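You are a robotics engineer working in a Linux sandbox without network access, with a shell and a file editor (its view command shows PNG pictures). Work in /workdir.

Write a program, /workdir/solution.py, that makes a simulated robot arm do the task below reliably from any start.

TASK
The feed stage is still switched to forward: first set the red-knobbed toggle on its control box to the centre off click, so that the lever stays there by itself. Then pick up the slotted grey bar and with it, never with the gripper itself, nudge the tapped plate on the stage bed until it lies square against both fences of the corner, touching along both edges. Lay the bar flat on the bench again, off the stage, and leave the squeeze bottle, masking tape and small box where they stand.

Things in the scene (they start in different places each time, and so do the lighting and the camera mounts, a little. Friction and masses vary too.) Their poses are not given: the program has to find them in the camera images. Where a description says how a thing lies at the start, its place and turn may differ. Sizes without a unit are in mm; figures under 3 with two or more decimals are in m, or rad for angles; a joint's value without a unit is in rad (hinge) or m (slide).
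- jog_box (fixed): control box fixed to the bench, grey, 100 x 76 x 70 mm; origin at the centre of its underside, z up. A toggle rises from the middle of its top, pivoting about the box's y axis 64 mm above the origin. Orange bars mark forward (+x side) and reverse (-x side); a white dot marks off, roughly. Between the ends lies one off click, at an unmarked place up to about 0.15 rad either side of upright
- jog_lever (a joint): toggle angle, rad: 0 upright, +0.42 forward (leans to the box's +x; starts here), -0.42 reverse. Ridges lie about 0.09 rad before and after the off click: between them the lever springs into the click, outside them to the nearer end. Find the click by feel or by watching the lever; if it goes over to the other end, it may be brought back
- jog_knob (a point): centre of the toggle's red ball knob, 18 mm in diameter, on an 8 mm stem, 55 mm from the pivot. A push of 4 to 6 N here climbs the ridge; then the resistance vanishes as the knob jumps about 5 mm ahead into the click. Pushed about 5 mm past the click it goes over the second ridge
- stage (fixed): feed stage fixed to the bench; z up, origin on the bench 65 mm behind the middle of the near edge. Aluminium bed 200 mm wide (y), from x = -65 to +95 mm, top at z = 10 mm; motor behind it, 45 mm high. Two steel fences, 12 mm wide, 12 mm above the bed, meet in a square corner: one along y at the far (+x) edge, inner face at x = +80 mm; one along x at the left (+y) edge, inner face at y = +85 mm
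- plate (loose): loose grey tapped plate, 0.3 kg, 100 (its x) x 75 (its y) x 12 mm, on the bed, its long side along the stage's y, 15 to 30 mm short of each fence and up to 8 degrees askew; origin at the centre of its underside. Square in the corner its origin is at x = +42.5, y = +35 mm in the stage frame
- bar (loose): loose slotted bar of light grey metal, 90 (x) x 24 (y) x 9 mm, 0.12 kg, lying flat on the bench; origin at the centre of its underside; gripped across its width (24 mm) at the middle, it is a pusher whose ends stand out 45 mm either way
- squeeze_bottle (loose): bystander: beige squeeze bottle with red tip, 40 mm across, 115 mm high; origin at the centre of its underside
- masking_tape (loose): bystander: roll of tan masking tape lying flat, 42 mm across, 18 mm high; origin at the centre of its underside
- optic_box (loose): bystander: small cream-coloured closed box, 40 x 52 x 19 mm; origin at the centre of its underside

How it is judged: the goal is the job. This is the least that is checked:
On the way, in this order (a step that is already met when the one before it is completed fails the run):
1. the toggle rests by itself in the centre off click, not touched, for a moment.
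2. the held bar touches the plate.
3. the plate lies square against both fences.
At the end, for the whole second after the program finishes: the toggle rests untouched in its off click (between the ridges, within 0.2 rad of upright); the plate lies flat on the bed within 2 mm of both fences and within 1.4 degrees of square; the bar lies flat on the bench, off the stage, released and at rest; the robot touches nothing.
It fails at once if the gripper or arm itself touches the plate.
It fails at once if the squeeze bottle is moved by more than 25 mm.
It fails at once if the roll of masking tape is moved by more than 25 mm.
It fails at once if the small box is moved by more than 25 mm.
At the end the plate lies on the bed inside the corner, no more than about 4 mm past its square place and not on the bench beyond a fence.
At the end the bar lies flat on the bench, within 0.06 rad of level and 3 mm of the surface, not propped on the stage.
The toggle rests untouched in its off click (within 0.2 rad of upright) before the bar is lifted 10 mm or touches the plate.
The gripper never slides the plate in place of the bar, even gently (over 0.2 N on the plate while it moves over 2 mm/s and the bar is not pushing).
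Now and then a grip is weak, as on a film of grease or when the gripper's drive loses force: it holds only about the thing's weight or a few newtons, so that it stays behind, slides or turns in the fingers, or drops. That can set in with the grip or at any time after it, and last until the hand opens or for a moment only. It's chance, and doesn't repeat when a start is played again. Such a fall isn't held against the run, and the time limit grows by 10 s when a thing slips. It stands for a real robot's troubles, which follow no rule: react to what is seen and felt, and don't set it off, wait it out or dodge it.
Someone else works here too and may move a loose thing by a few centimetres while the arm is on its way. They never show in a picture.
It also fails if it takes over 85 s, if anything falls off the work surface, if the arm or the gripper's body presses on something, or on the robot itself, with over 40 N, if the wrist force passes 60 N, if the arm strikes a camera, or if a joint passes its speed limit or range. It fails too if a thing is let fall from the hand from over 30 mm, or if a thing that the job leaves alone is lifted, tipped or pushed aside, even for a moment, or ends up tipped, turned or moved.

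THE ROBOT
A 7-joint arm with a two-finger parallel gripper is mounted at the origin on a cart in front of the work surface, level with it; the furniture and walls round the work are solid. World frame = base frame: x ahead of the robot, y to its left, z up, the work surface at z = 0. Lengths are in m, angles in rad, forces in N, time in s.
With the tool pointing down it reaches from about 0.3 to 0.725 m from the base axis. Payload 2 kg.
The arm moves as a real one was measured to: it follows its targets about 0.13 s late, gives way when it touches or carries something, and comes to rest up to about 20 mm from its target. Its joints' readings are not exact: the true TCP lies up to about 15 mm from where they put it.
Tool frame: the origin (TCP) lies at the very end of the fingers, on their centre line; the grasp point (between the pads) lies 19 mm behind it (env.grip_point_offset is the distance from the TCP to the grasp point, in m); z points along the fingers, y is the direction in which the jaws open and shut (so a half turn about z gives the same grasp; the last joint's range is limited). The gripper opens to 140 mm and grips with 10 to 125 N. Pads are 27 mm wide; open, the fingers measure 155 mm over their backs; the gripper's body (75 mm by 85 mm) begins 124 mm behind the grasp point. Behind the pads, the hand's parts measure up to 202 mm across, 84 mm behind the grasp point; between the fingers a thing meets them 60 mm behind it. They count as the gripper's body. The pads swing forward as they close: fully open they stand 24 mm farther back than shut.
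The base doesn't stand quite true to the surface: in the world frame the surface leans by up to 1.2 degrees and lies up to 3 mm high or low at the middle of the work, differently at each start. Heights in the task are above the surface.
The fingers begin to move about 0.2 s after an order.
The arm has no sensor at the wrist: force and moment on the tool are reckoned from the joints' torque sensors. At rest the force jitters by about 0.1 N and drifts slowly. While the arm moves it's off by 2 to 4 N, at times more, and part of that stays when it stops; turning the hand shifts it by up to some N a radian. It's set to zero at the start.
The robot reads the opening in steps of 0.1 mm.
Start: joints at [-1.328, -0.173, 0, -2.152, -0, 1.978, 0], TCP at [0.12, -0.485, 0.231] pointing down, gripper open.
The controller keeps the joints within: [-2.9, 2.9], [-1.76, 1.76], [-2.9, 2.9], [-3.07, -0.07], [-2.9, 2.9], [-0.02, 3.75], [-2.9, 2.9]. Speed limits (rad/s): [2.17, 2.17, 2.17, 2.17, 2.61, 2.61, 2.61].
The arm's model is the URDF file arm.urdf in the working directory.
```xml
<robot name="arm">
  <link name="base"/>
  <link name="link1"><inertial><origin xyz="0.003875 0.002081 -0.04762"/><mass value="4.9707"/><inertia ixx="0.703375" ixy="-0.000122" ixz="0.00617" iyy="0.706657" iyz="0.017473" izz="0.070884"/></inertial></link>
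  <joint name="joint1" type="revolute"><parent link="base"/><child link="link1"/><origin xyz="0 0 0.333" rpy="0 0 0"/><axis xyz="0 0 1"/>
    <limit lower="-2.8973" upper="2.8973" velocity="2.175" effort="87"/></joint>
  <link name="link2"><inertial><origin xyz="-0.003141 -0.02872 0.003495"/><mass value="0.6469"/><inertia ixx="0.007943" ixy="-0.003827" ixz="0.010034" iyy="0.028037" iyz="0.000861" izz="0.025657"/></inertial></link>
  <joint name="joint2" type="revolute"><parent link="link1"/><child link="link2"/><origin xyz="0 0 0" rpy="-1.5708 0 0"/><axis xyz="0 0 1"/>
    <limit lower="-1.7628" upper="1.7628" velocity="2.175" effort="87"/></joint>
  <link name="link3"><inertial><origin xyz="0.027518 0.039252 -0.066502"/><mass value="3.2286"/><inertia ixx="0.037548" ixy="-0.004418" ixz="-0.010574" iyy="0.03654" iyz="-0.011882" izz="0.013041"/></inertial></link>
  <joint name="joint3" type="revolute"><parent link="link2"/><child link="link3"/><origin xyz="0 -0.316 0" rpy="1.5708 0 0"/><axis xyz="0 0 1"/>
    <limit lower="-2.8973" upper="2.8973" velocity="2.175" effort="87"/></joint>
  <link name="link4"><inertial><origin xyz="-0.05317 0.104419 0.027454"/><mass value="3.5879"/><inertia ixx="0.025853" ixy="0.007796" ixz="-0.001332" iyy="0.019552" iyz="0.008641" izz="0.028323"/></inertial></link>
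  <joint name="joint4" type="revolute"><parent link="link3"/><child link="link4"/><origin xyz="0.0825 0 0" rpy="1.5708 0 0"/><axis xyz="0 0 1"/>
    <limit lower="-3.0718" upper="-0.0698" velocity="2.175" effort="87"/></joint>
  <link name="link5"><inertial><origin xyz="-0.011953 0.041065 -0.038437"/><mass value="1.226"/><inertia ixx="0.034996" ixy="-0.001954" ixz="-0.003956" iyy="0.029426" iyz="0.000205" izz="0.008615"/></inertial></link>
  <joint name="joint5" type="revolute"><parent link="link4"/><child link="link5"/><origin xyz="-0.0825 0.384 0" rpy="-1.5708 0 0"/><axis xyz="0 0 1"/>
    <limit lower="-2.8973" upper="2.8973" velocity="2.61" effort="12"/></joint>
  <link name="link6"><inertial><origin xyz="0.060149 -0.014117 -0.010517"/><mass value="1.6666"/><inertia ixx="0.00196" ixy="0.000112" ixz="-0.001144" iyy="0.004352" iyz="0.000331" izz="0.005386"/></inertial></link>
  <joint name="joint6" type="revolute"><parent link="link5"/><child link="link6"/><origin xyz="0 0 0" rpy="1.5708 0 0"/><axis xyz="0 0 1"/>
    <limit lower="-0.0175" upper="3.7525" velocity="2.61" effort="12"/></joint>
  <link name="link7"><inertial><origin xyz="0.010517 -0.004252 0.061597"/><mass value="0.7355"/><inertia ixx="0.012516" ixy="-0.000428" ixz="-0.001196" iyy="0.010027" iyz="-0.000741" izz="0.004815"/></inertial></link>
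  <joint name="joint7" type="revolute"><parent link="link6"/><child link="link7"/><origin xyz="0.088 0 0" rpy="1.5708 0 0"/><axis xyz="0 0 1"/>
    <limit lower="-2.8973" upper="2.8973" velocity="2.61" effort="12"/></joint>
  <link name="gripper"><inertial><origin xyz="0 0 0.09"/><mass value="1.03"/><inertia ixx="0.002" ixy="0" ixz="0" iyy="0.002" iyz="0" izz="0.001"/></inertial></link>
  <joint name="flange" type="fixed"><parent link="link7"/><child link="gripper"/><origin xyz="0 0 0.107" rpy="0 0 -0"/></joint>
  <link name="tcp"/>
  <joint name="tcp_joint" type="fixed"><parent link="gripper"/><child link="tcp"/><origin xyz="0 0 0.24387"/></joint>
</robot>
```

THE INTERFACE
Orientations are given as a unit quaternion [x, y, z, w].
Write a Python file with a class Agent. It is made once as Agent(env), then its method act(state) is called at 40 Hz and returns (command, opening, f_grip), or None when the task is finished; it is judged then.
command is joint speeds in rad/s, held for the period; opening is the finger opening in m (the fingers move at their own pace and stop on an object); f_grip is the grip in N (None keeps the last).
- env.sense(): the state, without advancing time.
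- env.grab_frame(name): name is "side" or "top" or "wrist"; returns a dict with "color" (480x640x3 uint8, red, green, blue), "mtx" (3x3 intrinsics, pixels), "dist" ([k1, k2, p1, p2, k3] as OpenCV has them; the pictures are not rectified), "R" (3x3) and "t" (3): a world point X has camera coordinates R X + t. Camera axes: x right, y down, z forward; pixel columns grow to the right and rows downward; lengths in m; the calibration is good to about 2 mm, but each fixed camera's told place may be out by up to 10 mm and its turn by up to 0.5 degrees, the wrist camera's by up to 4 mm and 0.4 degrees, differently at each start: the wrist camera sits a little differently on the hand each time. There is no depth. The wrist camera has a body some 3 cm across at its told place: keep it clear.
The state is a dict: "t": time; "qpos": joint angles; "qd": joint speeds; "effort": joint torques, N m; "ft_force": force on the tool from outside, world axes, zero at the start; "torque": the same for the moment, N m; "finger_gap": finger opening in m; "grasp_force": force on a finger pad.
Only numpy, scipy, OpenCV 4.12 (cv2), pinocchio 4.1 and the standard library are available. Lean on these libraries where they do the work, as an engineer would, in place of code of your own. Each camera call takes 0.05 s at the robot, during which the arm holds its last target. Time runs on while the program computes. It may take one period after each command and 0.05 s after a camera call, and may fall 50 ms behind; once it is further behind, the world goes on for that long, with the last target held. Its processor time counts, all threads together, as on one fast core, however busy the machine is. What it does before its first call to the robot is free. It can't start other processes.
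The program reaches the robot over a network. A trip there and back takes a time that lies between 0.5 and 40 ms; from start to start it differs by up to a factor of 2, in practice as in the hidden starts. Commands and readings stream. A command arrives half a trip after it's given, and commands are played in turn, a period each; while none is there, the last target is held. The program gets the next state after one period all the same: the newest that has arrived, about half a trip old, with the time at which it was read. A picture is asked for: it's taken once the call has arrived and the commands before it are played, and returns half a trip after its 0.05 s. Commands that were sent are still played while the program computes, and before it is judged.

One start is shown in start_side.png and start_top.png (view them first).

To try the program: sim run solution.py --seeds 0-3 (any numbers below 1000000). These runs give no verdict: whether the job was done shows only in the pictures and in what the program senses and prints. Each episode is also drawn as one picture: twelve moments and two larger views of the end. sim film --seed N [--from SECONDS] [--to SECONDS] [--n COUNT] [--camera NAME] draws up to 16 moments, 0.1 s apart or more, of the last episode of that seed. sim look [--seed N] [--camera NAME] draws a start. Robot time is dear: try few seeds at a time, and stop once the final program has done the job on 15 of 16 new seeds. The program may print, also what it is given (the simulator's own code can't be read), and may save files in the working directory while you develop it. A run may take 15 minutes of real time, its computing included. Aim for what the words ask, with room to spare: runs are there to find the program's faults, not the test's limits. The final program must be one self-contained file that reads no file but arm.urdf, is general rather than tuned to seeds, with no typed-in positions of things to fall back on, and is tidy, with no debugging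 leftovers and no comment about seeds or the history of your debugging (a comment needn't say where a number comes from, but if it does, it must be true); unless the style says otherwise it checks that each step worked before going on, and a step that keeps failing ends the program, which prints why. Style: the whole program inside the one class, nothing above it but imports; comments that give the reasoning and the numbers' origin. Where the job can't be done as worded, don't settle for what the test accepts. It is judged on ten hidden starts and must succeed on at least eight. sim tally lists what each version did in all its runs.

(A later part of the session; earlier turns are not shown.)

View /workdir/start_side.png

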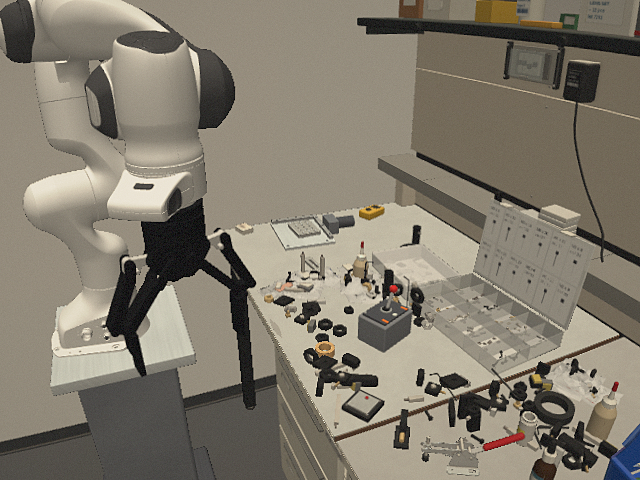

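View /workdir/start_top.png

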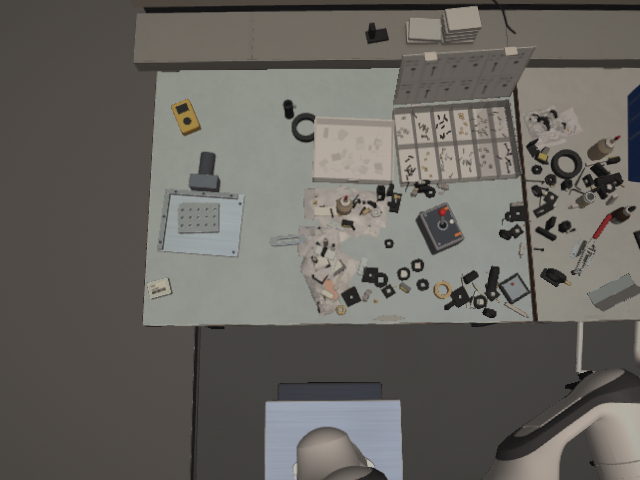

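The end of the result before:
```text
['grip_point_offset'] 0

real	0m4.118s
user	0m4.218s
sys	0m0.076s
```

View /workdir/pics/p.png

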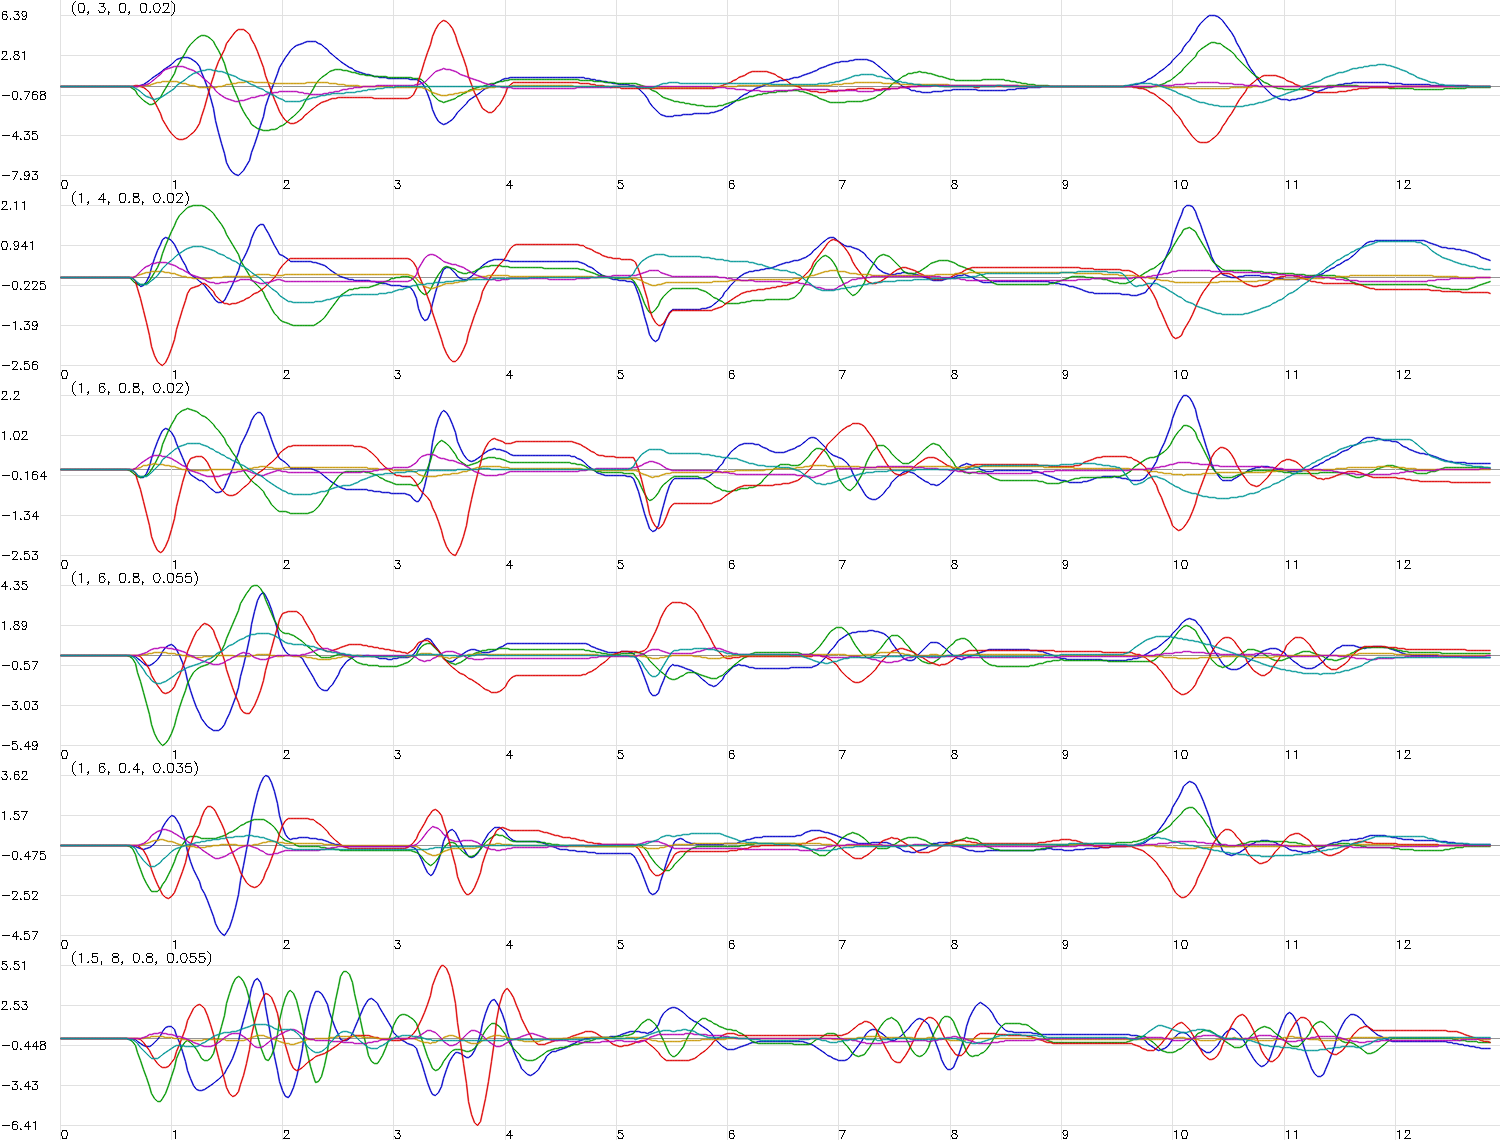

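```bash
cd /workdir; cat > dev/a3.py <<'E'
import pickle,numpy as np,cv2
def bird(f,c,yaw,z,half,res):
    im=cv2.undistort(f['color'],f['mtx'],np.array(f['dist'])); P=f['mtx']@np.c_[f['R'],f['t']]
    cs,sn=np.cos(yaw),np.sin(yaw); n=int(2*half/res)
    A=np.array([[cs*res,-sn*res,c[0]-half*(cs-sn)],[sn*res,cs*res,c[1]-half*(sn+cs)],[0,0,z],[0,0,1]])
    return cv2.warpPerspective(im,P@A,(n,n),flags=cv2.WARP_INVERSE_MAP|cv2.INTER_CUBIC)
def back(f,px,z):
    x=cv2.undistortPoints(np.array([[px]],float),f['mtx'],np.array(f['dist']))[0,0]; r=f['R'].T@np.r_[x,1]; o=-f['R'].T@f['t']; return o+r*(z-o[2])/r[2]
def grid(im,res,step=0.01):
    im=im.copy(); n=len(im); 
    for k in range(-20,21):
        p=int(round(n/2+k*step/res))
        for j in range(-20,21): cv2.circle(im,(p,int(round(n/2+j*step/res))),1,(255,255,0) if j*k else (255,0,0),-1)
    return im
if __name__=='__main__':
    A=pickle.load(open('dev/data/p1_1799224816_1017.pkl','rb'))[1]; B=pickle.load(open('dev/data/p1_1799224818_1016.pkl','rb'))[1]
    o=[]
    for f,px,z,yaw in [(A[3],(272,350),.07,-.33),(B[3],(309,263),.07,-.2),(A[8],(266,113),.009,-.78)]:
        c=back(f,px,z); o.append(grid(bird(f,c,yaw,z,.06,.0002),.0002))
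    cv2.imwrite('pics/m.png',np.hstack(o)[...,::-1])
E
python dev/a3.py
cat > dev/calib_looks.py <<'E'
import pickle,numpy as np,cv2,sys
sys.path.insert(0,'dev'); from a3 import back
ref=pickle.load(open('dev/data/p1_1799224818_1016.pkl','rb'))[1][0]
s=cv2.SIFT_create(contrastThreshold=0.02); g=lambda a:cv2.resize(cv2.cvtColor(a,cv2.COLOR_RGB2GRAY),None,fx=2,fy=2)
mask=np.zeros((960,1280),np.uint8); mask[150:640,280:]=255
k0,d0=s.detectAndCompute(g(ref['color']),mask); X=np.array([back(ref,(np.array(k.pt)-.5)/2,.01) for k in k0]); out={}
for i in range(1,47):
    im=cv2.imread(f'pics/look_{i}.png' if i<7 else f'dev/looks/top_{i}.png')[...,::-1].copy()
    k,d=s.detectAndCompute(g(im),None); m=[a for a,b in cv2.BFMatcher().knnMatch(d0,d,2) if a.distance<.75*b.distance]
    ok,r,t,inl=cv2.solvePnPRansac(X[[a.queryIdx for a in m]],(np.array([k[a.trainIdx].pt for a in m])-.5)/2,ref['mtx'],np.array(ref['dist']),cv2.Rodrigues(ref['R'])[0],ref['t'].reshape(3,1).copy(),True,reprojectionError=1.2)
    R=cv2.Rodrigues(r)[0]; out[i]=dict(color=im,mtx=ref['mtx'],dist=ref['dist'],R=R,t=t.ravel()); print(i,len(inl),np.round(-R.T@t.ravel(),2),end='; ')
pickle.dump(out,open('dev/tops.pkl','wb'))
E
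python dev/calib_looks.py
```

View /workdir/pics/m.png

```text
1 461 [0.27 0.03 1.38]; 2 112 [0.28 0.02 1.41]; 3 163 [0.57 0.04 1.44]; 4 146 [0.28 0.03 1.38]; 5 120 [0.26 0.04 1.41]; 6 225 [0.27 0.02 1.4 ]; 7 141 [0.3  0.04 1.38]; 8 152 [0.25 0.04 1.39]; 9 118 [0.32 0.02 1.43]; 10 168 [0.27 0.03 1.41]; 11 146 [0.31 0.04 1.39]; 12 165 [0.28 0.02 1.42]; 13 147 [0.3  0.02 1.39]; 14 188 [0.25 0.04 1.36]; 15 117 [0.29 0.02 1.39]; 16 131 [0.27 0.01 1.42]; 17 187 [0.32 0.03 1.39]; 18 120 [0.24 0.02 1.41]; 19 162 [0.25 0.04 1.4 ]; 20 130 [0.31 0.02 1.41]; 21 135 [0.27 0.02 1.4 ]; 22 132 [0.28 0.04 1.4 ]; 23 100 [0.3  0.03 1.42]; 24 155 [0.3  0.03 1.4 ]; 25 153 [0.25 0.07 1.39]; 26 141 [0.34 0.01 1.42]; 27 196 [0.27 0.02 1.41]; 28 219 [0.25 0.05 1.37]; 29 182 [0.3  0.02 1.4 ]; 30 146 [0.24 0.03 1.4 ]; 31 137 [0.25 0.04 1.41]; 32 137 [0.28 0.04 1.4 ]; 33 124 [0.27 0.02 1.39]; 34 191 [0.31 0.03 1.4 ]; 35 137 [0.29 0.03 1.4 ]; 36 110 [0.26 0.02 1.4 ]; 37 162 [0.28 0.04 1.4 ]; 38 115 [0.3  0.01 1.39]; 39 158 [0.25 0.05 1.38]; 40 121 [0.28 0.01 1.39]; 41 137 [0.29 0.01 1.41]; 42 108 [ 0.26 -0.    1.4 ]; 43 171 [0.3  0.03 1.41]; 44 157 [0.28 0.03 1.4 ]; 45 113 [0.28 0.03 1.4 ]; 46 118 [0.29 0.04 1.4 ];
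```

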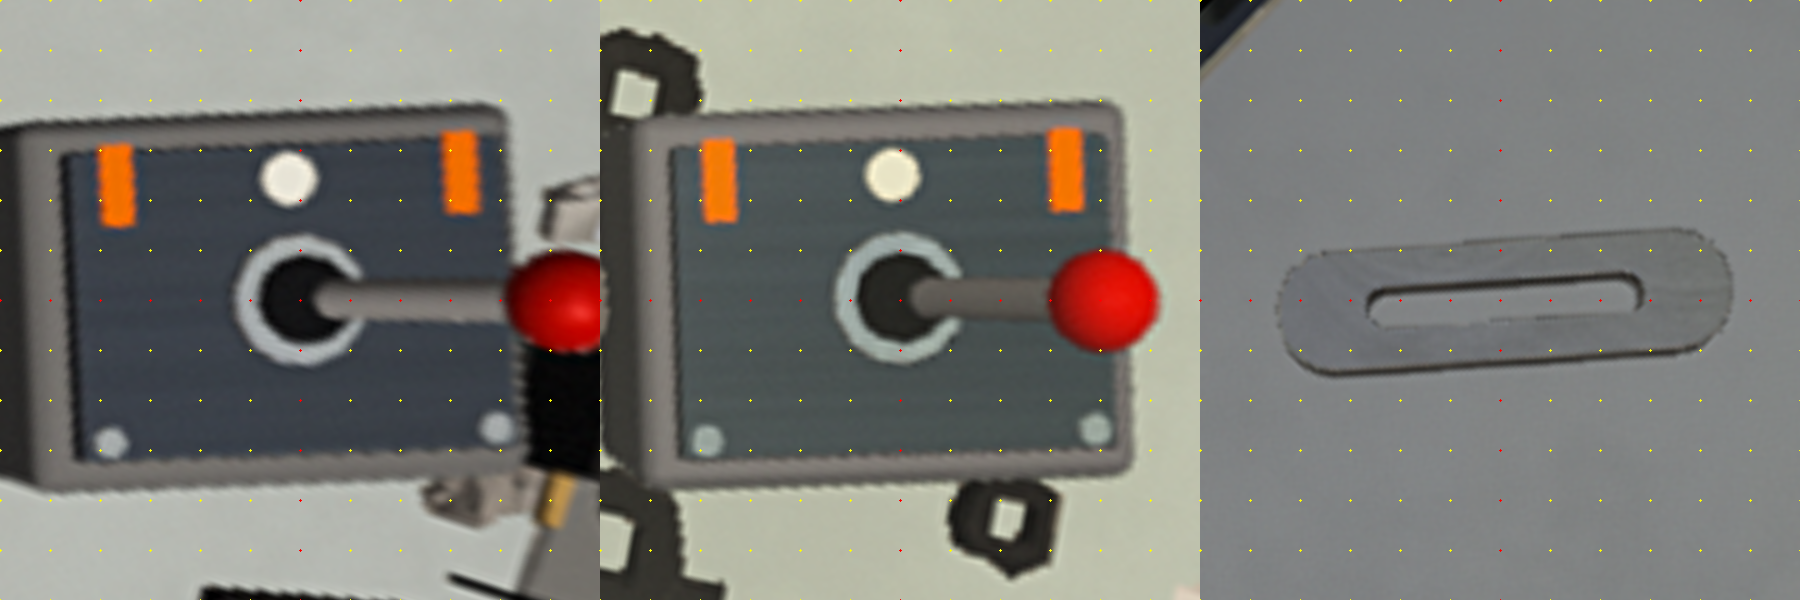

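```bash
cd /workdir; python -c "
import pickle,numpy as np,cv2
rows=[]
for fn in ['p1_1799224816_1017','p1_1799224818_1016']:
  F=pickle.load(open('dev/data/'+fn+'.pkl','rb'))[1]
  rows.append(np.hstack([F[2]['color'][245:335,110:190],F[2]['color'][245:335,380:460],F[3]['color'][245:335,110:190],F[3]['color'][245:335,380:460],F[4]['color'][245:335,245:325]]))
  for i in (2,3,5): print(F[i]['color'][280,148:164,1],F[i]['color'][280,406:422,1],F[i]['color'][262:276,148,1])
im=(np.vstack(rows)/255.)**.6*255
cv2.imwrite('pics/m.png',cv2.resize(im[...,::-1].astype(np.uint8),None,fx=4.5,fy=4.5,interpolation=0))
T=pickle.load(open('dev/tops.pkl','rb'))
cv2.imwrite('pics/m2.png',cv2.resize(np.vstack([np.hstack([T[i]['color'][170:290,290:470] for i in r]) for r in ([13,20,24],[15,41,9])])[...,::-1],None,fx=3.4,fy=3.4,interpolation=0))
"
```

View /workdir/pics/m.png

View /workdir/pics/m2.png

```text
[  9  12  11  10  11  12  10  11   9   8   4  27 106 109 108 108] [111 112 112 111 110 113 112 112 113 116 101  20   1   7   7  10] [106 108 107 108 107 110  90  19  12  15  17  17  17  13]
[ 10   8   8   7   8   4   5   9   7   2  10  92 188 189 185 183] [185 186 184 185 185 185 185 186 190 177  84   7   0   2   4   2] [182 182 182 183 183 188 160  45   0   0   5   2   3   6]
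[  6   4   7   3   5   7   6   9   2   2  13  68  70 128 151 159] [161 161 161 161 161 161 163 163 165 152  72   4   0   3   4   3] [172 181 182 184 189 191 159  40   0   0   3   5   3   7]
[ 11  12   5  19 101 106 104 103 103 104 104 104 102 104 104 104] [107 107 109 107  81  30  25  28  28  29  30  31  29  28  29  30] [103 104 105 103 106 106  87  14   3  10   9  11  11  13]
[  5   2   0  58 195 199 194 192 191 192 191 190 190 192 193 193] [191 192 195 184  97  41  44  44  45  45  46  46  47  46  47  47] [192 191 192 193 194 183 123  21   0   0   2   4   4   4]
[  4   3   5  39  32  16  19  75 143 161 170 171 169 166 167 165] [170 170 172 161  86  38  40  42  41  42  44  44  43  42  43  42] [156 157 166 160 147 141 115  21   0   0   1   3   4   2]
```

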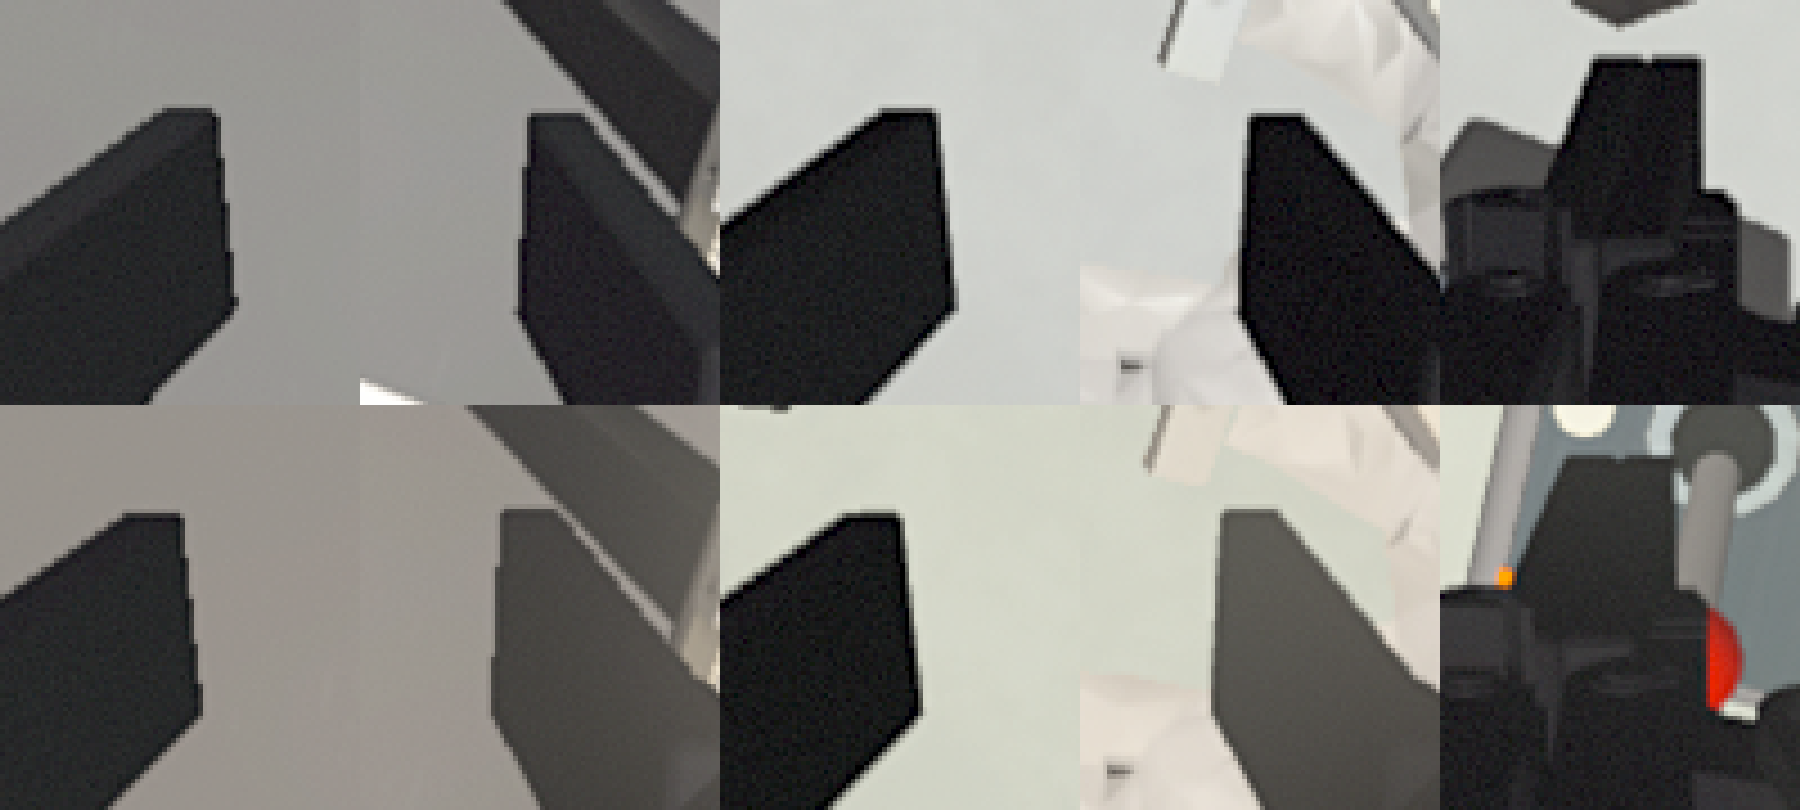

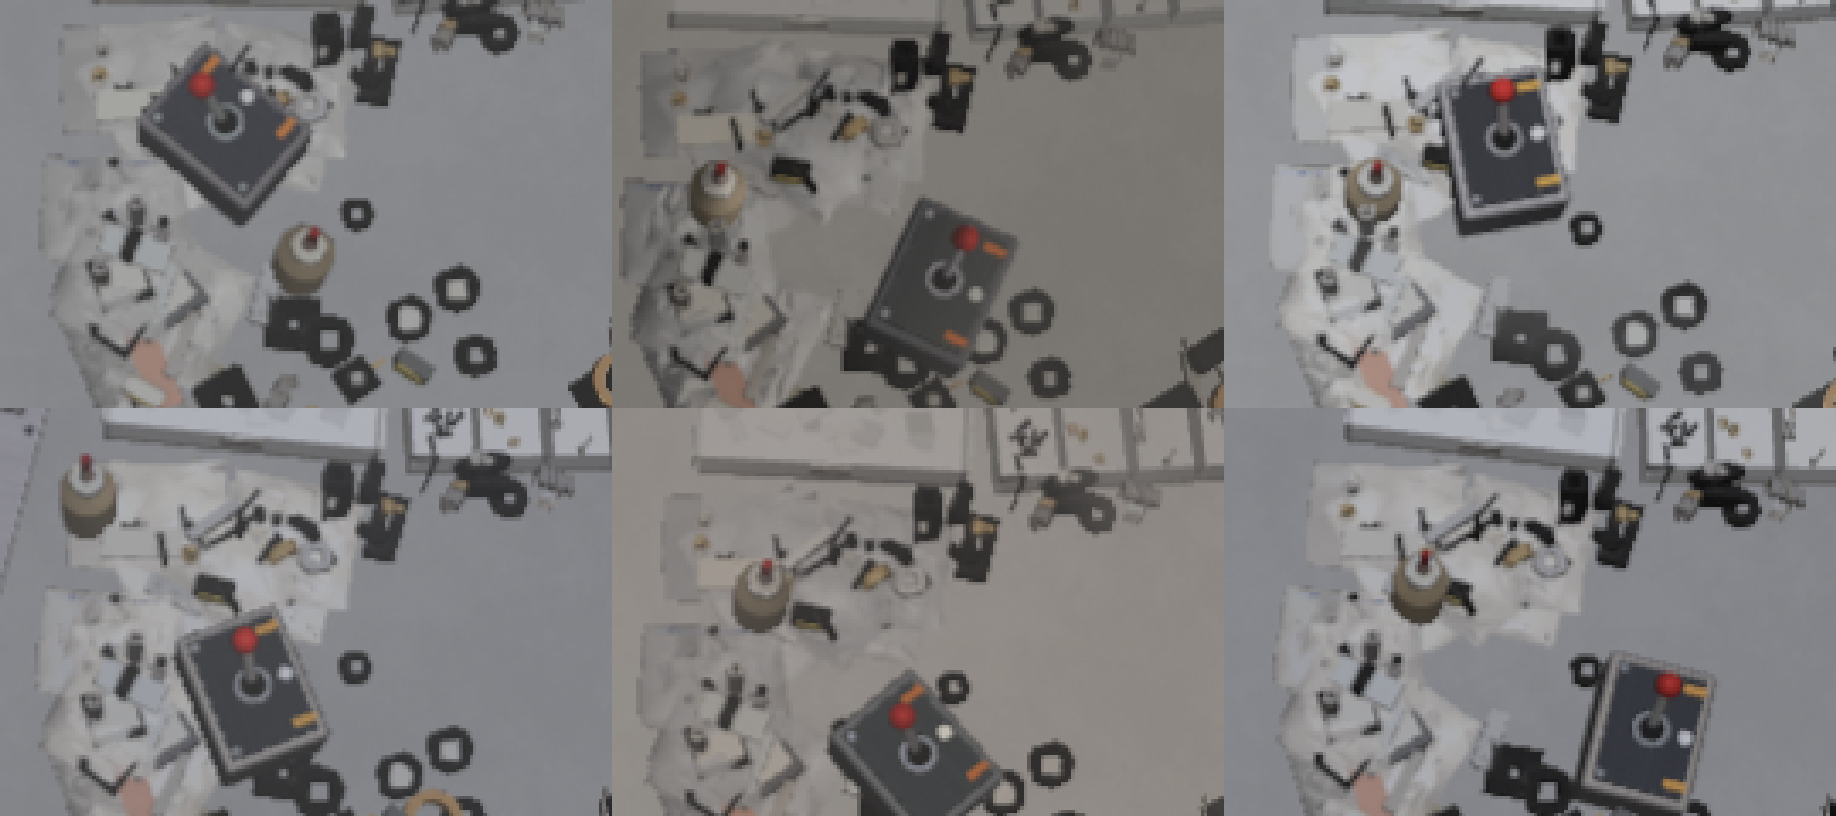

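```bash
cd /workdir; cat > dev/part1.py <<'E'
from collections import deque
from itertools import permutations
from types import SimpleNamespace

import cv2
import numpy as np
import pinocchio as pin
from scipy.ndimage import map_coordinates
from scipy.optimize import least_squares, minimize


class Agent:
    class Failed(Exception):
        pass

    DT = 0.025
    JOINT_SPEED = 0.92 * np.array([2.17] * 4 + [2.61] * 3)
    TOOL_IN_HAND = np.diag([-1.0, 1.0, -1.0])
    TASK_K, JOINT_K = np.diag([400.0] * 3 + [15.0] * 3), np.diag([40.0, 30, 50, 25, 35, 25, 10])
    TASK_D, JOINT_D = np.diag([37.0] * 3 + [2.0] * 3), np.diag([4.0, 6, 5, 5, 3, 2, 1])
    FRICTION = np.array([0.7, 1.45, 0.0, 0.86, 0.0, 0.52, 0.38])
    PIVOT_Z, LEVER, KNOB_R, PANEL_Z = 0.064, 0.055, 0.009, 0.072
    BOX_MARKS = np.array([[0.034, -0.024, PANEL_Z], [-0.034, -0.024, PANEL_Z]])
    PAD_HALF = 0.0135
    TOP_Z = 0.022
    HOLES = np.array([[x, y, 0.0] for x in (-0.02, 0, 0.02) for y in (-0.04, -0.02, 0, 0.02, 0.04)])

    def __init__(self, env):
        cv2.setNumThreads(1)
        self.env = env
        self.model = pin.buildModelFromUrdf("arm.urdf")
        self.data = self.model.createData()
        self.tcp, self.flange = self.model.getFrameId("tcp"), self.model.getFrameId("gripper")
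        self.opening, self.grip = 0.14, 40.0
        self.mount_error = np.zeros(3)
        self.state = None
        self.job = self.do_job()

    def act(self, state):
        first = self.state is None
        self.state = state
        self.q = np.array(state["qpos"])
        if first:
            self.target = self.q.copy()
            self.plan = deque([self.q.copy()] * 3, maxlen=3)
            self.integral = np.zeros(7)
            hand = self.hand()
            self.ref = np.r_[hand.translation, self.yaw_of(hand) % (2 * np.pi), 0.0]
        try:
            next(self.job)
        except StopIteration:
            return None
        except self.Failed as why:
            print(f"Stopped at {state['t']:.1f} s: {why}")
            return None
        return self.track(), self.opening, self.grip

    @staticmethod
    def pose(x, y, z, yaw, pitch=0.0, roll=0.0):
        return pin.SE3(pin.rpy.rpyToMatrix(roll, pitch, yaw), np.array([x, y, z], float))

    @staticmethod
    def apply(pose, points):
        return np.asarray(points, float) @ pose.rotation.T + pose.translation

    @staticmethod
    def yaw_of(pose):
        return np.arctan2(pose.rotation[1, 0], pose.rotation[0, 0])

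    @staticmethod
    def unit(angle):
        return np.array([np.cos(angle), np.sin(angle), 0.0])

    def hand(self, q=None):
        pin.framesForwardKinematics(self.model, self.data, self.q if q is None else q)
        tool = self.data.oMf[self.tcp]
        return pin.SE3(tool.rotation @ self.TOOL_IN_HAND, tool.translation)

    def jacobian(self, q, frame):
        return pin.computeFrameJacobian(self.model, self.data, q, frame, pin.LOCAL_WORLD_ALIGNED)

    def solve_ik(self, ref, q):
        goal = self.pose(*ref)
        for _ in range(3):
            now = self.hand(q)
            error = np.r_[goal.translation - now.translation, pin.log3(goal.rotation @ now.rotation.T), -q[2]]
            jac = np.vstack([self.jacobian(q, self.tcp), np.eye(7)[2]])
            q = q + np.linalg.solve(jac.T @ jac + 1e-4 * np.eye(7), jac.T @ error)
        return np.clip(q, self.model.lowerPositionLimit + 0.05, self.model.upperPositionLimit - 0.05)

    def track(self):
        self.plan.append(self.solve_ik(self.ref, self.plan[-1]))
        older, old, new = self.plan
        speed = (new - old) / self.DT
        accel = np.clip((new - 2 * old + older) / self.DT**2, -10, 10)
        error = older - self.q
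        jac = self.jacobian(new, self.flange)
        stiffness = jac.T @ self.TASK_K @ jac + self.JOINT_K
        damping = jac.T @ self.TASK_D @ jac + self.JOINT_D
        self.integral = np.clip(self.integral + 4.0 * self.DT * stiffness @ error, -9, 9)
        torque = (damping @ speed + pin.crba(self.model, self.data, new) @ accel
                  + 0.6 * self.FRICTION * np.tanh(speed / 0.01) + self.integral)
        wanted = new + error + np.linalg.solve(stiffness, torque)
        wanted = np.clip(wanted, self.model.lowerPositionLimit + 0.02, self.model.upperPositionLimit - 0.02)
        command = np.clip((wanted - self.target) / self.DT, -self.JOINT_SPEED, self.JOINT_SPEED)
        self.target = self.target + command * self.DT
        return command

    def wait(self, seconds):
        for _ in range(round(seconds / self.DT)):
            yield

    def path(self, stops, speed):
        rows = [self.ref]
        for stop in stops:
            start, stop = rows[-1], np.asarray(stop, float)
            swing = np.arctan2(stop[1], stop[0]) - np.arctan2(start[1], start[0])
            step = stop - start
            seconds = max(np.linalg.norm(step[:3]) / speed, abs(step[3] - swing) / 2.0, abs(step[4]) / 0.6)
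            seconds = max(seconds, np.sqrt(np.linalg.norm(step[:3]) / 1.5), self.DT)
            rows.extend(np.linspace(start, stop, int(np.ceil(seconds / self.DT)) + 1)[1:])
        size = int(np.clip(len(rows), 8, 20))
        window = np.hanning(size + 2)[1:-1]
        rows = np.pad(np.array(rows), ((size - 1, size - 1), (0, 0)), mode="edge")
        return np.column_stack([np.convolve(column, window / window.sum(), "valid") for column in rows.T])

    def move(self, *stops, speed=0.4):
        for self.ref in self.path(stops, speed):
            yield

    def shifted(self, offset):
        return self.ref + np.r_[offset, 0.0, 0.0]

    def settle(self):
        for tick in range(30):
            yield
            off = np.linalg.norm(self.hand().translation - self.ref[:3])
            if tick >= 3 and np.abs(self.state["qd"]).max() < 0.015 and off < 0.002:
                return

    def force(self):
        return np.array(self.state["ft_force"])

    def grab(self, name):
        shot = self.env.grab_frame(name)
        matrix = np.array(shot["mtx"])
        image = cv2.undistort(shot["color"], matrix, np.array(shot["dist"]))
        camera = pin.SE3(np.array(shot["R"]), np.ravel(shot["t"])).inverse()
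        hand = None
        if name == "wrist":
            if not hasattr(self, "mount"):
                self.mount = self.hand().inverse() * camera
            hand = camera * self.mount.inverse()
            camera.translation = camera.translation + hand.rotation @ self.mount_error
        return SimpleNamespace(image=image, matrix=matrix, camera=camera, hand=hand)

    def look(self):
        yield from self.settle()
        return self.grab("wrist")

    def project(self, view, points):
        pixels = self.apply(view.camera.inverse(), points) @ view.matrix.T
        return pixels[..., :2] / pixels[..., 2:]

    @staticmethod
    def rays(view, pixels):
        pixels = np.reshape(pixels, (-1, 2))
        return np.c_[pixels, np.ones(len(pixels))] @ np.linalg.inv(view.matrix).T @ view.camera.rotation.T

    def on_level(self, view, pixels, z):
        rays, eye = self.rays(view, pixels), view.camera.translation
        return eye + rays * (z - eye[2]) / rays[:, 2:]

    def plan_view(self, view, image, plane, half, step):
        """The picture resampled on the x-y plane of a pose; columns run along x, rows along y."""
        local = view.camera.inverse() * plane
        to_plane = np.array([[step, 0, -half[0]], [0, step, -half[1]], [0, 0, 1]])
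        warp = view.matrix @ np.c_[local.rotation[:, :2], local.translation] @ to_plane
        size = tuple(round(2 * h / step) + 1 for h in half)
        return cv2.warpPerspective(image, warp, size, flags=cv2.WARP_INVERSE_MAP | cv2.INTER_LINEAR)

    def calibrate_mount(self, views):
        view = views[-1]
        grey = np.max([cv2.cvtColor(v.image, cv2.COLOR_RGB2GRAY) for v in views], axis=0)
        normal, moment = np.zeros((3, 3)), np.zeros(3)
        for side in (1, -1):
            corner = self.apply(view.hand, [0.013, side * self.state["finger_gap"] / 2, 0.024])
            origin = np.round(self.project(view, corner)).astype(int) - 24
            patch = grey[origin[1]:origin[1] + 49, origin[0]:origin[0] + 49]
            patch = cv2.resize(patch, None, fx=4, fy=4, interpolation=cv2.INTER_CUBIC)
            shape = np.full((56, 56), 255, np.uint8)
            shape[28:, :28] = 0
            match = cv2.matchTemplate(patch, shape[:, ::side].copy(), cv2.TM_CCOEFF)
            best = cv2.minMaxLoc(match)[3]
            pixel = origin + (np.array(best) + 28) / 4 - 0.5
            ray = self.rays(view, pixel)[0]
            across = np.eye(3) - np.outer(ray, ray) / (ray @ ray)
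            normal, moment = normal + across, moment + across @ corner
        eye = np.linalg.solve(normal, moment)
        self.mount_error = view.hand.rotation.T @ (eye - view.camera.translation)
        if np.linalg.norm(self.mount_error) > 0.009:
            raise self.Failed("the fingertips are not where the wrist camera should see them")
        view.camera.translation = eye

    @staticmethod
    def colour_spots(view, colour):
        hue, sat, val = cv2.split(cv2.cvtColor(view.image, cv2.COLOR_RGB2HSV))
        if colour == "red":
            mask = ((hue < 7) | (hue > 170)) & (sat > 100) & (val > 40)
        else:
            mask = (hue >= 8) & (hue < 23) & (sat > 135) & (val > 70)
        _, _, stats, centres = cv2.connectedComponentsWithStats(mask.astype(np.uint8))
        keep = stats[1:, cv2.CC_STAT_AREA] >= 3
        return centres[1:][keep], stats[1:, cv2.CC_STAT_AREA][keep]

    def sized_spots(self, view, colour, z, low, high):
        pixels, areas = self.colour_spots(view, colour)
        points = self.on_level(view, pixels, z)
        depth = self.apply(view.camera.inverse(), points)[:, 2]
        areas = areas * (depth / view.matrix[0, 0] * 1000) ** 2
        keep = (areas > low) & (areas < high)
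        return pixels[keep], points[keep]

    def find_toggle(self, view, z=0.0):
        mark_px, marks = self.sized_spots(view, "orange", z + self.PANEL_Z, 20, 220)
        knob_px, knobs = self.sized_spots(view, "red", z + self.PIVOT_Z + self.LEVER, 130, 450)
        best = None
        for i, j in permutations(range(len(marks)), 2):
            span = marks[i] - marks[j]
            misfit = abs(np.linalg.norm(span) - 0.068)
            if misfit > 0.01:
                continue
            yaw = np.arctan2(span[1], span[0])
            box = self.pose(*((marks[i] + marks[j])[:2] / 2 + 0.024 * self.unit(yaw + np.pi / 2)[:2]), z, yaw)
            for k, (x, y, _) in enumerate(self.apply(box.inverse(), knobs)):
                if abs(x) < 0.035 and abs(y) < 0.01 and (best is None or misfit + abs(y) < best[0]):
                    best = misfit + abs(y), [*box.translation, yaw, x / self.LEVER], [*mark_px[[i, j]], knob_px[k]]
        if best is None:
            return None
        _, guess, seen = best

        def residual(p):
            points = np.vstack([self.BOX_MARKS, self.knob_at(p[4])])
            return np.r_[(self.project(view, self.apply(self.pose(*p[:4]), points)) - seen).ravel(), (p[2] - z) / 0.02]

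        fit = least_squares(residual, guess, method="lm").x
        return SimpleNamespace(box=self.pose(*fit[:4]), angle=fit[4])

    def knob_at(self, angle):
        return np.array([self.LEVER * np.sin(angle), 0.0, self.PIVOT_Z + self.LEVER * np.cos(angle)])

    def dot_map(self, view, plane, half, step):
        grey = cv2.cvtColor(view.image, cv2.COLOR_RGB2GRAY)
        level = np.log(self.plan_view(view, grey, plane, half, step) + np.float32(8))
        level = cv2.GaussianBlur(level, (0, 0), 0.0012 / step)
        reach = round(0.006 / step)
        ring = np.zeros((2 * reach + 1,) * 2, np.uint8)
        cv2.circle(ring, (reach, reach), reach, 1)
        return cv2.erode(level, ring) - level

    @staticmethod
    def best_placing(score, step, points, yaws):
        """Shift and turn of a point pattern that collects the most score; shift is from the map's middle."""
        pad = int(np.linalg.norm(points, axis=1).max() / step) + 2
        padded, (rows, cols) = np.pad(score, pad), score.shape
        best = (-np.inf,)
        for yaw in yaws:
            total = np.zeros_like(score)
            for u, v in np.round(points @ pin.rpy.rpyToMatrix(0, 0, yaw).T[:, :2] / step).astype(int) + pad:
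                total += padded[v:v + rows, u:u + cols]
            _, value, _, (u, v) = cv2.minMaxLoc(total)
            best = max(best, (value, (u - (cols - 1) / 2) * step, (v - (rows - 1) / 2) * step, yaw))
        return best

    def find_plate_from_top(self, view):
        plane, step = self.pose(0.45, 0, self.TOP_Z, 0), 0.002
        dots = cv2.dilate(np.clip(self.dot_map(view, plane, (0.3, 0.6), step), 0, 0.12) / 0.12, np.ones((2, 2)))
        count, x, y, yaw = self.best_placing(dots, step, self.HOLES, np.arange(-1.56, 1.57, 0.06))
        return count, plane * self.pose(x, y, 0, yaw)

    def heading_near(self, yaw, point):
        return np.arctan2(point[1], point[0]) + np.clip((yaw - np.arctan2(point[1], point[0])) % (2 * np.pi), 0.4, 2 * np.pi - 0.4)

    def by_box(self, box, x, z):
        point = self.apply(box, [x, 0, z])
        return np.r_[point, self.heading_near(self.yaw_of(box) + np.pi, point), 0.0]

    def flick(self, toggle):
        sign = -np.sign(toggle.angle)
        ahead = sign * toggle.box.rotation[:, 0]
        start = self.ref.copy()
        base = []
        for _ in range(4):
            yield
            base.append(self.force())
        base = np.mean(base, axis=0)
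        peak = 0
        self.mark = self.state["t"]
        for n in range(400):
            self.ref = self.shifted(ahead * 0.010 * self.DT)
            yield
            load = -(self.force() - base) @ ahead
            x = self.apply(toggle.box.inverse(), self.hand().translation)[0] + sign * (self.PAD_HALF + self.KNOB_R)
            v = ahead @ self.jacobian(self.q, self.tcp)[:3] @ self.state["qd"]
            self.trace.append((self.state["t"], x / self.LEVER, load, v * 1000))
            if sign * x > 0.3 * self.LEVER:
                break
        yield from self.move(start)
E
cat > dev/t_top.py <<'E'
import sys,pickle,time; sys.path.insert(0,'dev')
import numpy as np,cv2
from part1 import Agent
T=pickle.load(open('dev/tops.pkl','rb'))
class E:
    def grab_frame(s,n): return s.f
Agent.do_job=lambda s:None
e=E(); a=Agent(e)
for i,f in T.items():
    e.f=f; t=time.time(); v=a.grab('top'); tg=a.find_toggle(v); c,p=a.find_plate_from_top(v); t=time.time()-t
    _,red=a.sized_spots(v,'red',.107,10,130); red=red[(abs(red[:,1])<.2)&(red[:,0]<.8)]
    print(i,f'{t:.2f}',None if tg is None else np.round([*tg.box.translation,a.yaw_of(tg.box),tg.angle],3),round(c,1),np.round([*p.translation[:2],a.yaw_of(p)],3),np.round(red[:,:2],3).tolist(),np.round(np.linalg.norm((red-p.translation)[:,:2],axis=1),3))
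E
python dev/t_top.py
```

```text
1 0.08 [ 0.463 -0.174 -0.002 -0.223  0.449] 13.4 [0.642 0.212 0.18 ] [[0.553, 0.011]] [0.22]
2 0.08 [ 0.56  -0.217 -0.002 -0.362  0.451] 15.0 [ 0.628  0.306 -0.3  ] [[0.601, -0.015]] [0.322]
3 0.08 [ 0.543 -0.185 -0.001  0.385  0.61 ] 14.1 [ 0.644  0.236 -0.06 ] [[0.605, 0.027]] [0.212]
4 0.08 [ 0.506 -0.115 -0.001 -0.146  0.449] 14.9 [ 0.568  0.336 -0.24 ] [[0.607, 0.047]] [0.291]
5 0.08 [ 0.414 -0.089 -0.    -0.25   0.466] 13.4 [ 0.556  0.144 -0.18 ] [[0.605, -0.035]] [0.186]
6 0.08 [ 0.484 -0.205 -0.004  0.063  0.471] 13.8 [ 0.574  0.212 -0.12 ] [] []
7 0.08 [ 0.489 -0.225 -0.    -0.629  0.466] 14.9 [0.638 0.298 0.   ] [[0.58, -0.004]] [0.308]
8 0.08 [ 0.49  -0.253 -0.002 -0.372  0.448] 15.0 [0.606 0.336 0.12 ] [[0.577, 0.026]] [0.311]
9 0.08 [ 0.469 -0.172 -0.002 -0.151  0.517] 14.8 [0.528 0.342 0.24 ] [[0.571, -0.007]] [0.351]
10 0.08 [ 0.461 -0.079 -0.001  0.329  0.45 ] 11.4 [ 0.604  0.244 -0.06 ] [[0.596, 0.056]] [0.188]
11 0.08 [ 0.479 -0.153 -0.001 -0.248  0.506] 14.6 [ 0.646  0.256 -0.3  ] [[0.59, 0.052]] [0.212]
12 0.08 [ 0.471 -0.131 -0.002 -0.022  0.473] 14.8 [ 0.646  0.274 -0.24 ] [[0.611, -0.025]] [0.301]
13 0.08 [ 0.571 -0.037 -0.001  0.817  0.432] 13.9 [ 0.63   0.308 -0.24 ] [[0.487, -0.092]] [0.424]
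14 0.08 [ 0.486 -0.195 -0.002 -0.417  0.431] 12.9 [0.562 0.132 0.24 ] [[0.615, -0.059]] [0.198]
15 0.08 None 14.9 [ 0.65   0.218 -0.24 ] [[0.631, 0.065]] [0.155]
16 0.08 [ 0.57  -0.122 -0.002  0.174  0.46 ] 14.6 [0.67  0.234 0.   ] [[0.592, -0.006]] [0.252]
17 0.08 [ 0.457 -0.159 -0.001 -0.176  0.486] 12.6 [0.618 0.252 0.   ] [[0.545, -0.039]] [0.3]
18 0.08 [ 0.566 -0.141 -0.002  0.074  0.442] 13.9 [ 0.654  0.296 -0.12 ] [[0.627, 0.05]] [0.247]
19 0.08 [ 0.427 -0.103 -0.002  0.308  0.437] 12.9 [ 0.628  0.262 -0.18 ] [[0.63, 0.008]] [0.254]
20 0.08 [ 0.478 -0.131 -0.001 -0.461  0.48 ] 6.2 [0.582 0.266 0.18 ] [[0.551, 0.021]] [0.247]
21 0.08 [ 0.487 -0.076 -0.002  0.507  0.442] 13.1 [ 0.646  0.228 -0.3  ] [[0.592, 0.003]] [0.231]
22 0.07 [ 0.433 -0.146 -0.001 -0.254  0.452] 14.0 [0.626 0.248 0.18 ] [[0.578, 0.008]] [0.245]
23 0.08 [ 0.456 -0.088 -0.001  0.004  0.49 ] 14.4 [ 0.646  0.216 -0.24 ] [[0.606, 0.041]] [0.179]
24 0.08 [ 0.568 -0.068 -0.001  0.187  0.472] 14.8 [ 0.56   0.322 -0.12 ] [[0.542, 0.019]] [0.304]
25 0.08 [ 0.588 -0.276 -0.002  0.129  0.441] 14.1 [0.648 0.22  0.   ] [[0.61, 0.006]] [0.218]
26 0.08 [ 0.564 -0.234 -0.002 -0.31   0.509] 13.4 [0.654 0.222 0.   ] [[0.617, 0.018]] [0.207]
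27 0.08 [ 0.543 -0.18  -0.002 -0.011  0.437] 14.4 [ 0.646  0.262 -0.18 ] [[0.633, 0.042]] [0.221]
28 0.08 [ 0.501 -0.245 -0.002  0.167  0.454] 14.6 [ 0.668  0.214 -0.06 ] [[0.615, -0.03]] [0.25]
29 0.07 [ 0.513 -0.186 -0.002  0.081  0.481] 13.8 [ 0.632  0.2   -0.12 ] [[0.558, 0.022]] [0.193]
30 0.07 [ 0.475 -0.268 -0.002  0.3    0.412] 13.3 [ 0.542  0.348 -0.06 ] [[0.586, -0.006]] [0.356]
31 0.07 None 15.0 [ 0.614  0.264 -0.12 ] [[0.588, 0.036]] [0.23]
32 0.07 [ 0.485 -0.251 -0.002 -0.332  0.455] 14.2 [0.61  0.342 0.   ] [[0.539, -0.031]] [0.38]
33 0.08 [ 0.571 -0.268 -0.001 -0.143  0.44 ] 14.3 [ 0.672  0.244 -0.12 ] [[0.609, -0.027]] [0.278]
34 0.07 None 13.8 [0.592 0.374 0.18 ] [[0.619, 0.056]] [0.319]
35 0.08 [ 0.515 -0.232 -0.001 -0.459  0.464] 14.0 [0.602 0.318 0.3  ] [[0.585, 0.023]] [0.295]
36 0.08 [ 0.489 -0.313 -0.002 -0.495  0.46 ] 11.8 [0.508 0.126 0.06 ] [[0.605, -0.131]] [0.275]
37 0.08 [ 0.486 -0.183 -0.001  0.077  0.455] 13.6 [ 0.526  0.306 -0.06 ] [[0.553, -0.029]] [0.336]
38 0.08 [ 0.492 -0.199 -0.002 -0.122  0.487] 14.9 [0.606 0.33  0.06 ] [[0.556, 0.044]] [0.29]
39 0.08 [ 0.446 -0.245 -0.003 -0.39   0.421] 13.0 [ 0.67   0.206 -0.18 ] [[0.6, 0.025]] [0.194]
40 0.08 [ 0.431 -0.175 -0.001 -0.545  0.474] 14.4 [ 0.64   0.284 -0.24 ] [[0.585, -0.043]] [0.332]
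41 0.08 [ 0.459 -0.1   -0.001  0.688  0.45 ] 14.5 [0.616 0.344 0.18 ] [[0.583, 0.003]] [0.343]
42 0.07 None 14.1 [0.654 0.294 0.18 ] [] []
43 0.08 [ 0.425 -0.195 -0.     0.593  0.438] 12.3 [0.6   0.236 0.06 ] [[0.601, 0.007]] [0.229]
44 0.08 [ 0.502 -0.114 -0.001  0.332  0.451] 14.0 [0.512 0.348 0.12 ] [[0.592, 0.016]] [0.341]
45 0.08 [ 0.522 -0.248 -0.001 -0.085  0.46 ] 13.1 [0.68  0.216 0.18 ] [[0.616, 0.008]] [0.217]
46 0.07 [ 0.454 -0.159 -0.001 -0.055  0.487] 14.5 [0.624 0.318 0.12 ] [[0.59, -0.032]] [0.352]
```

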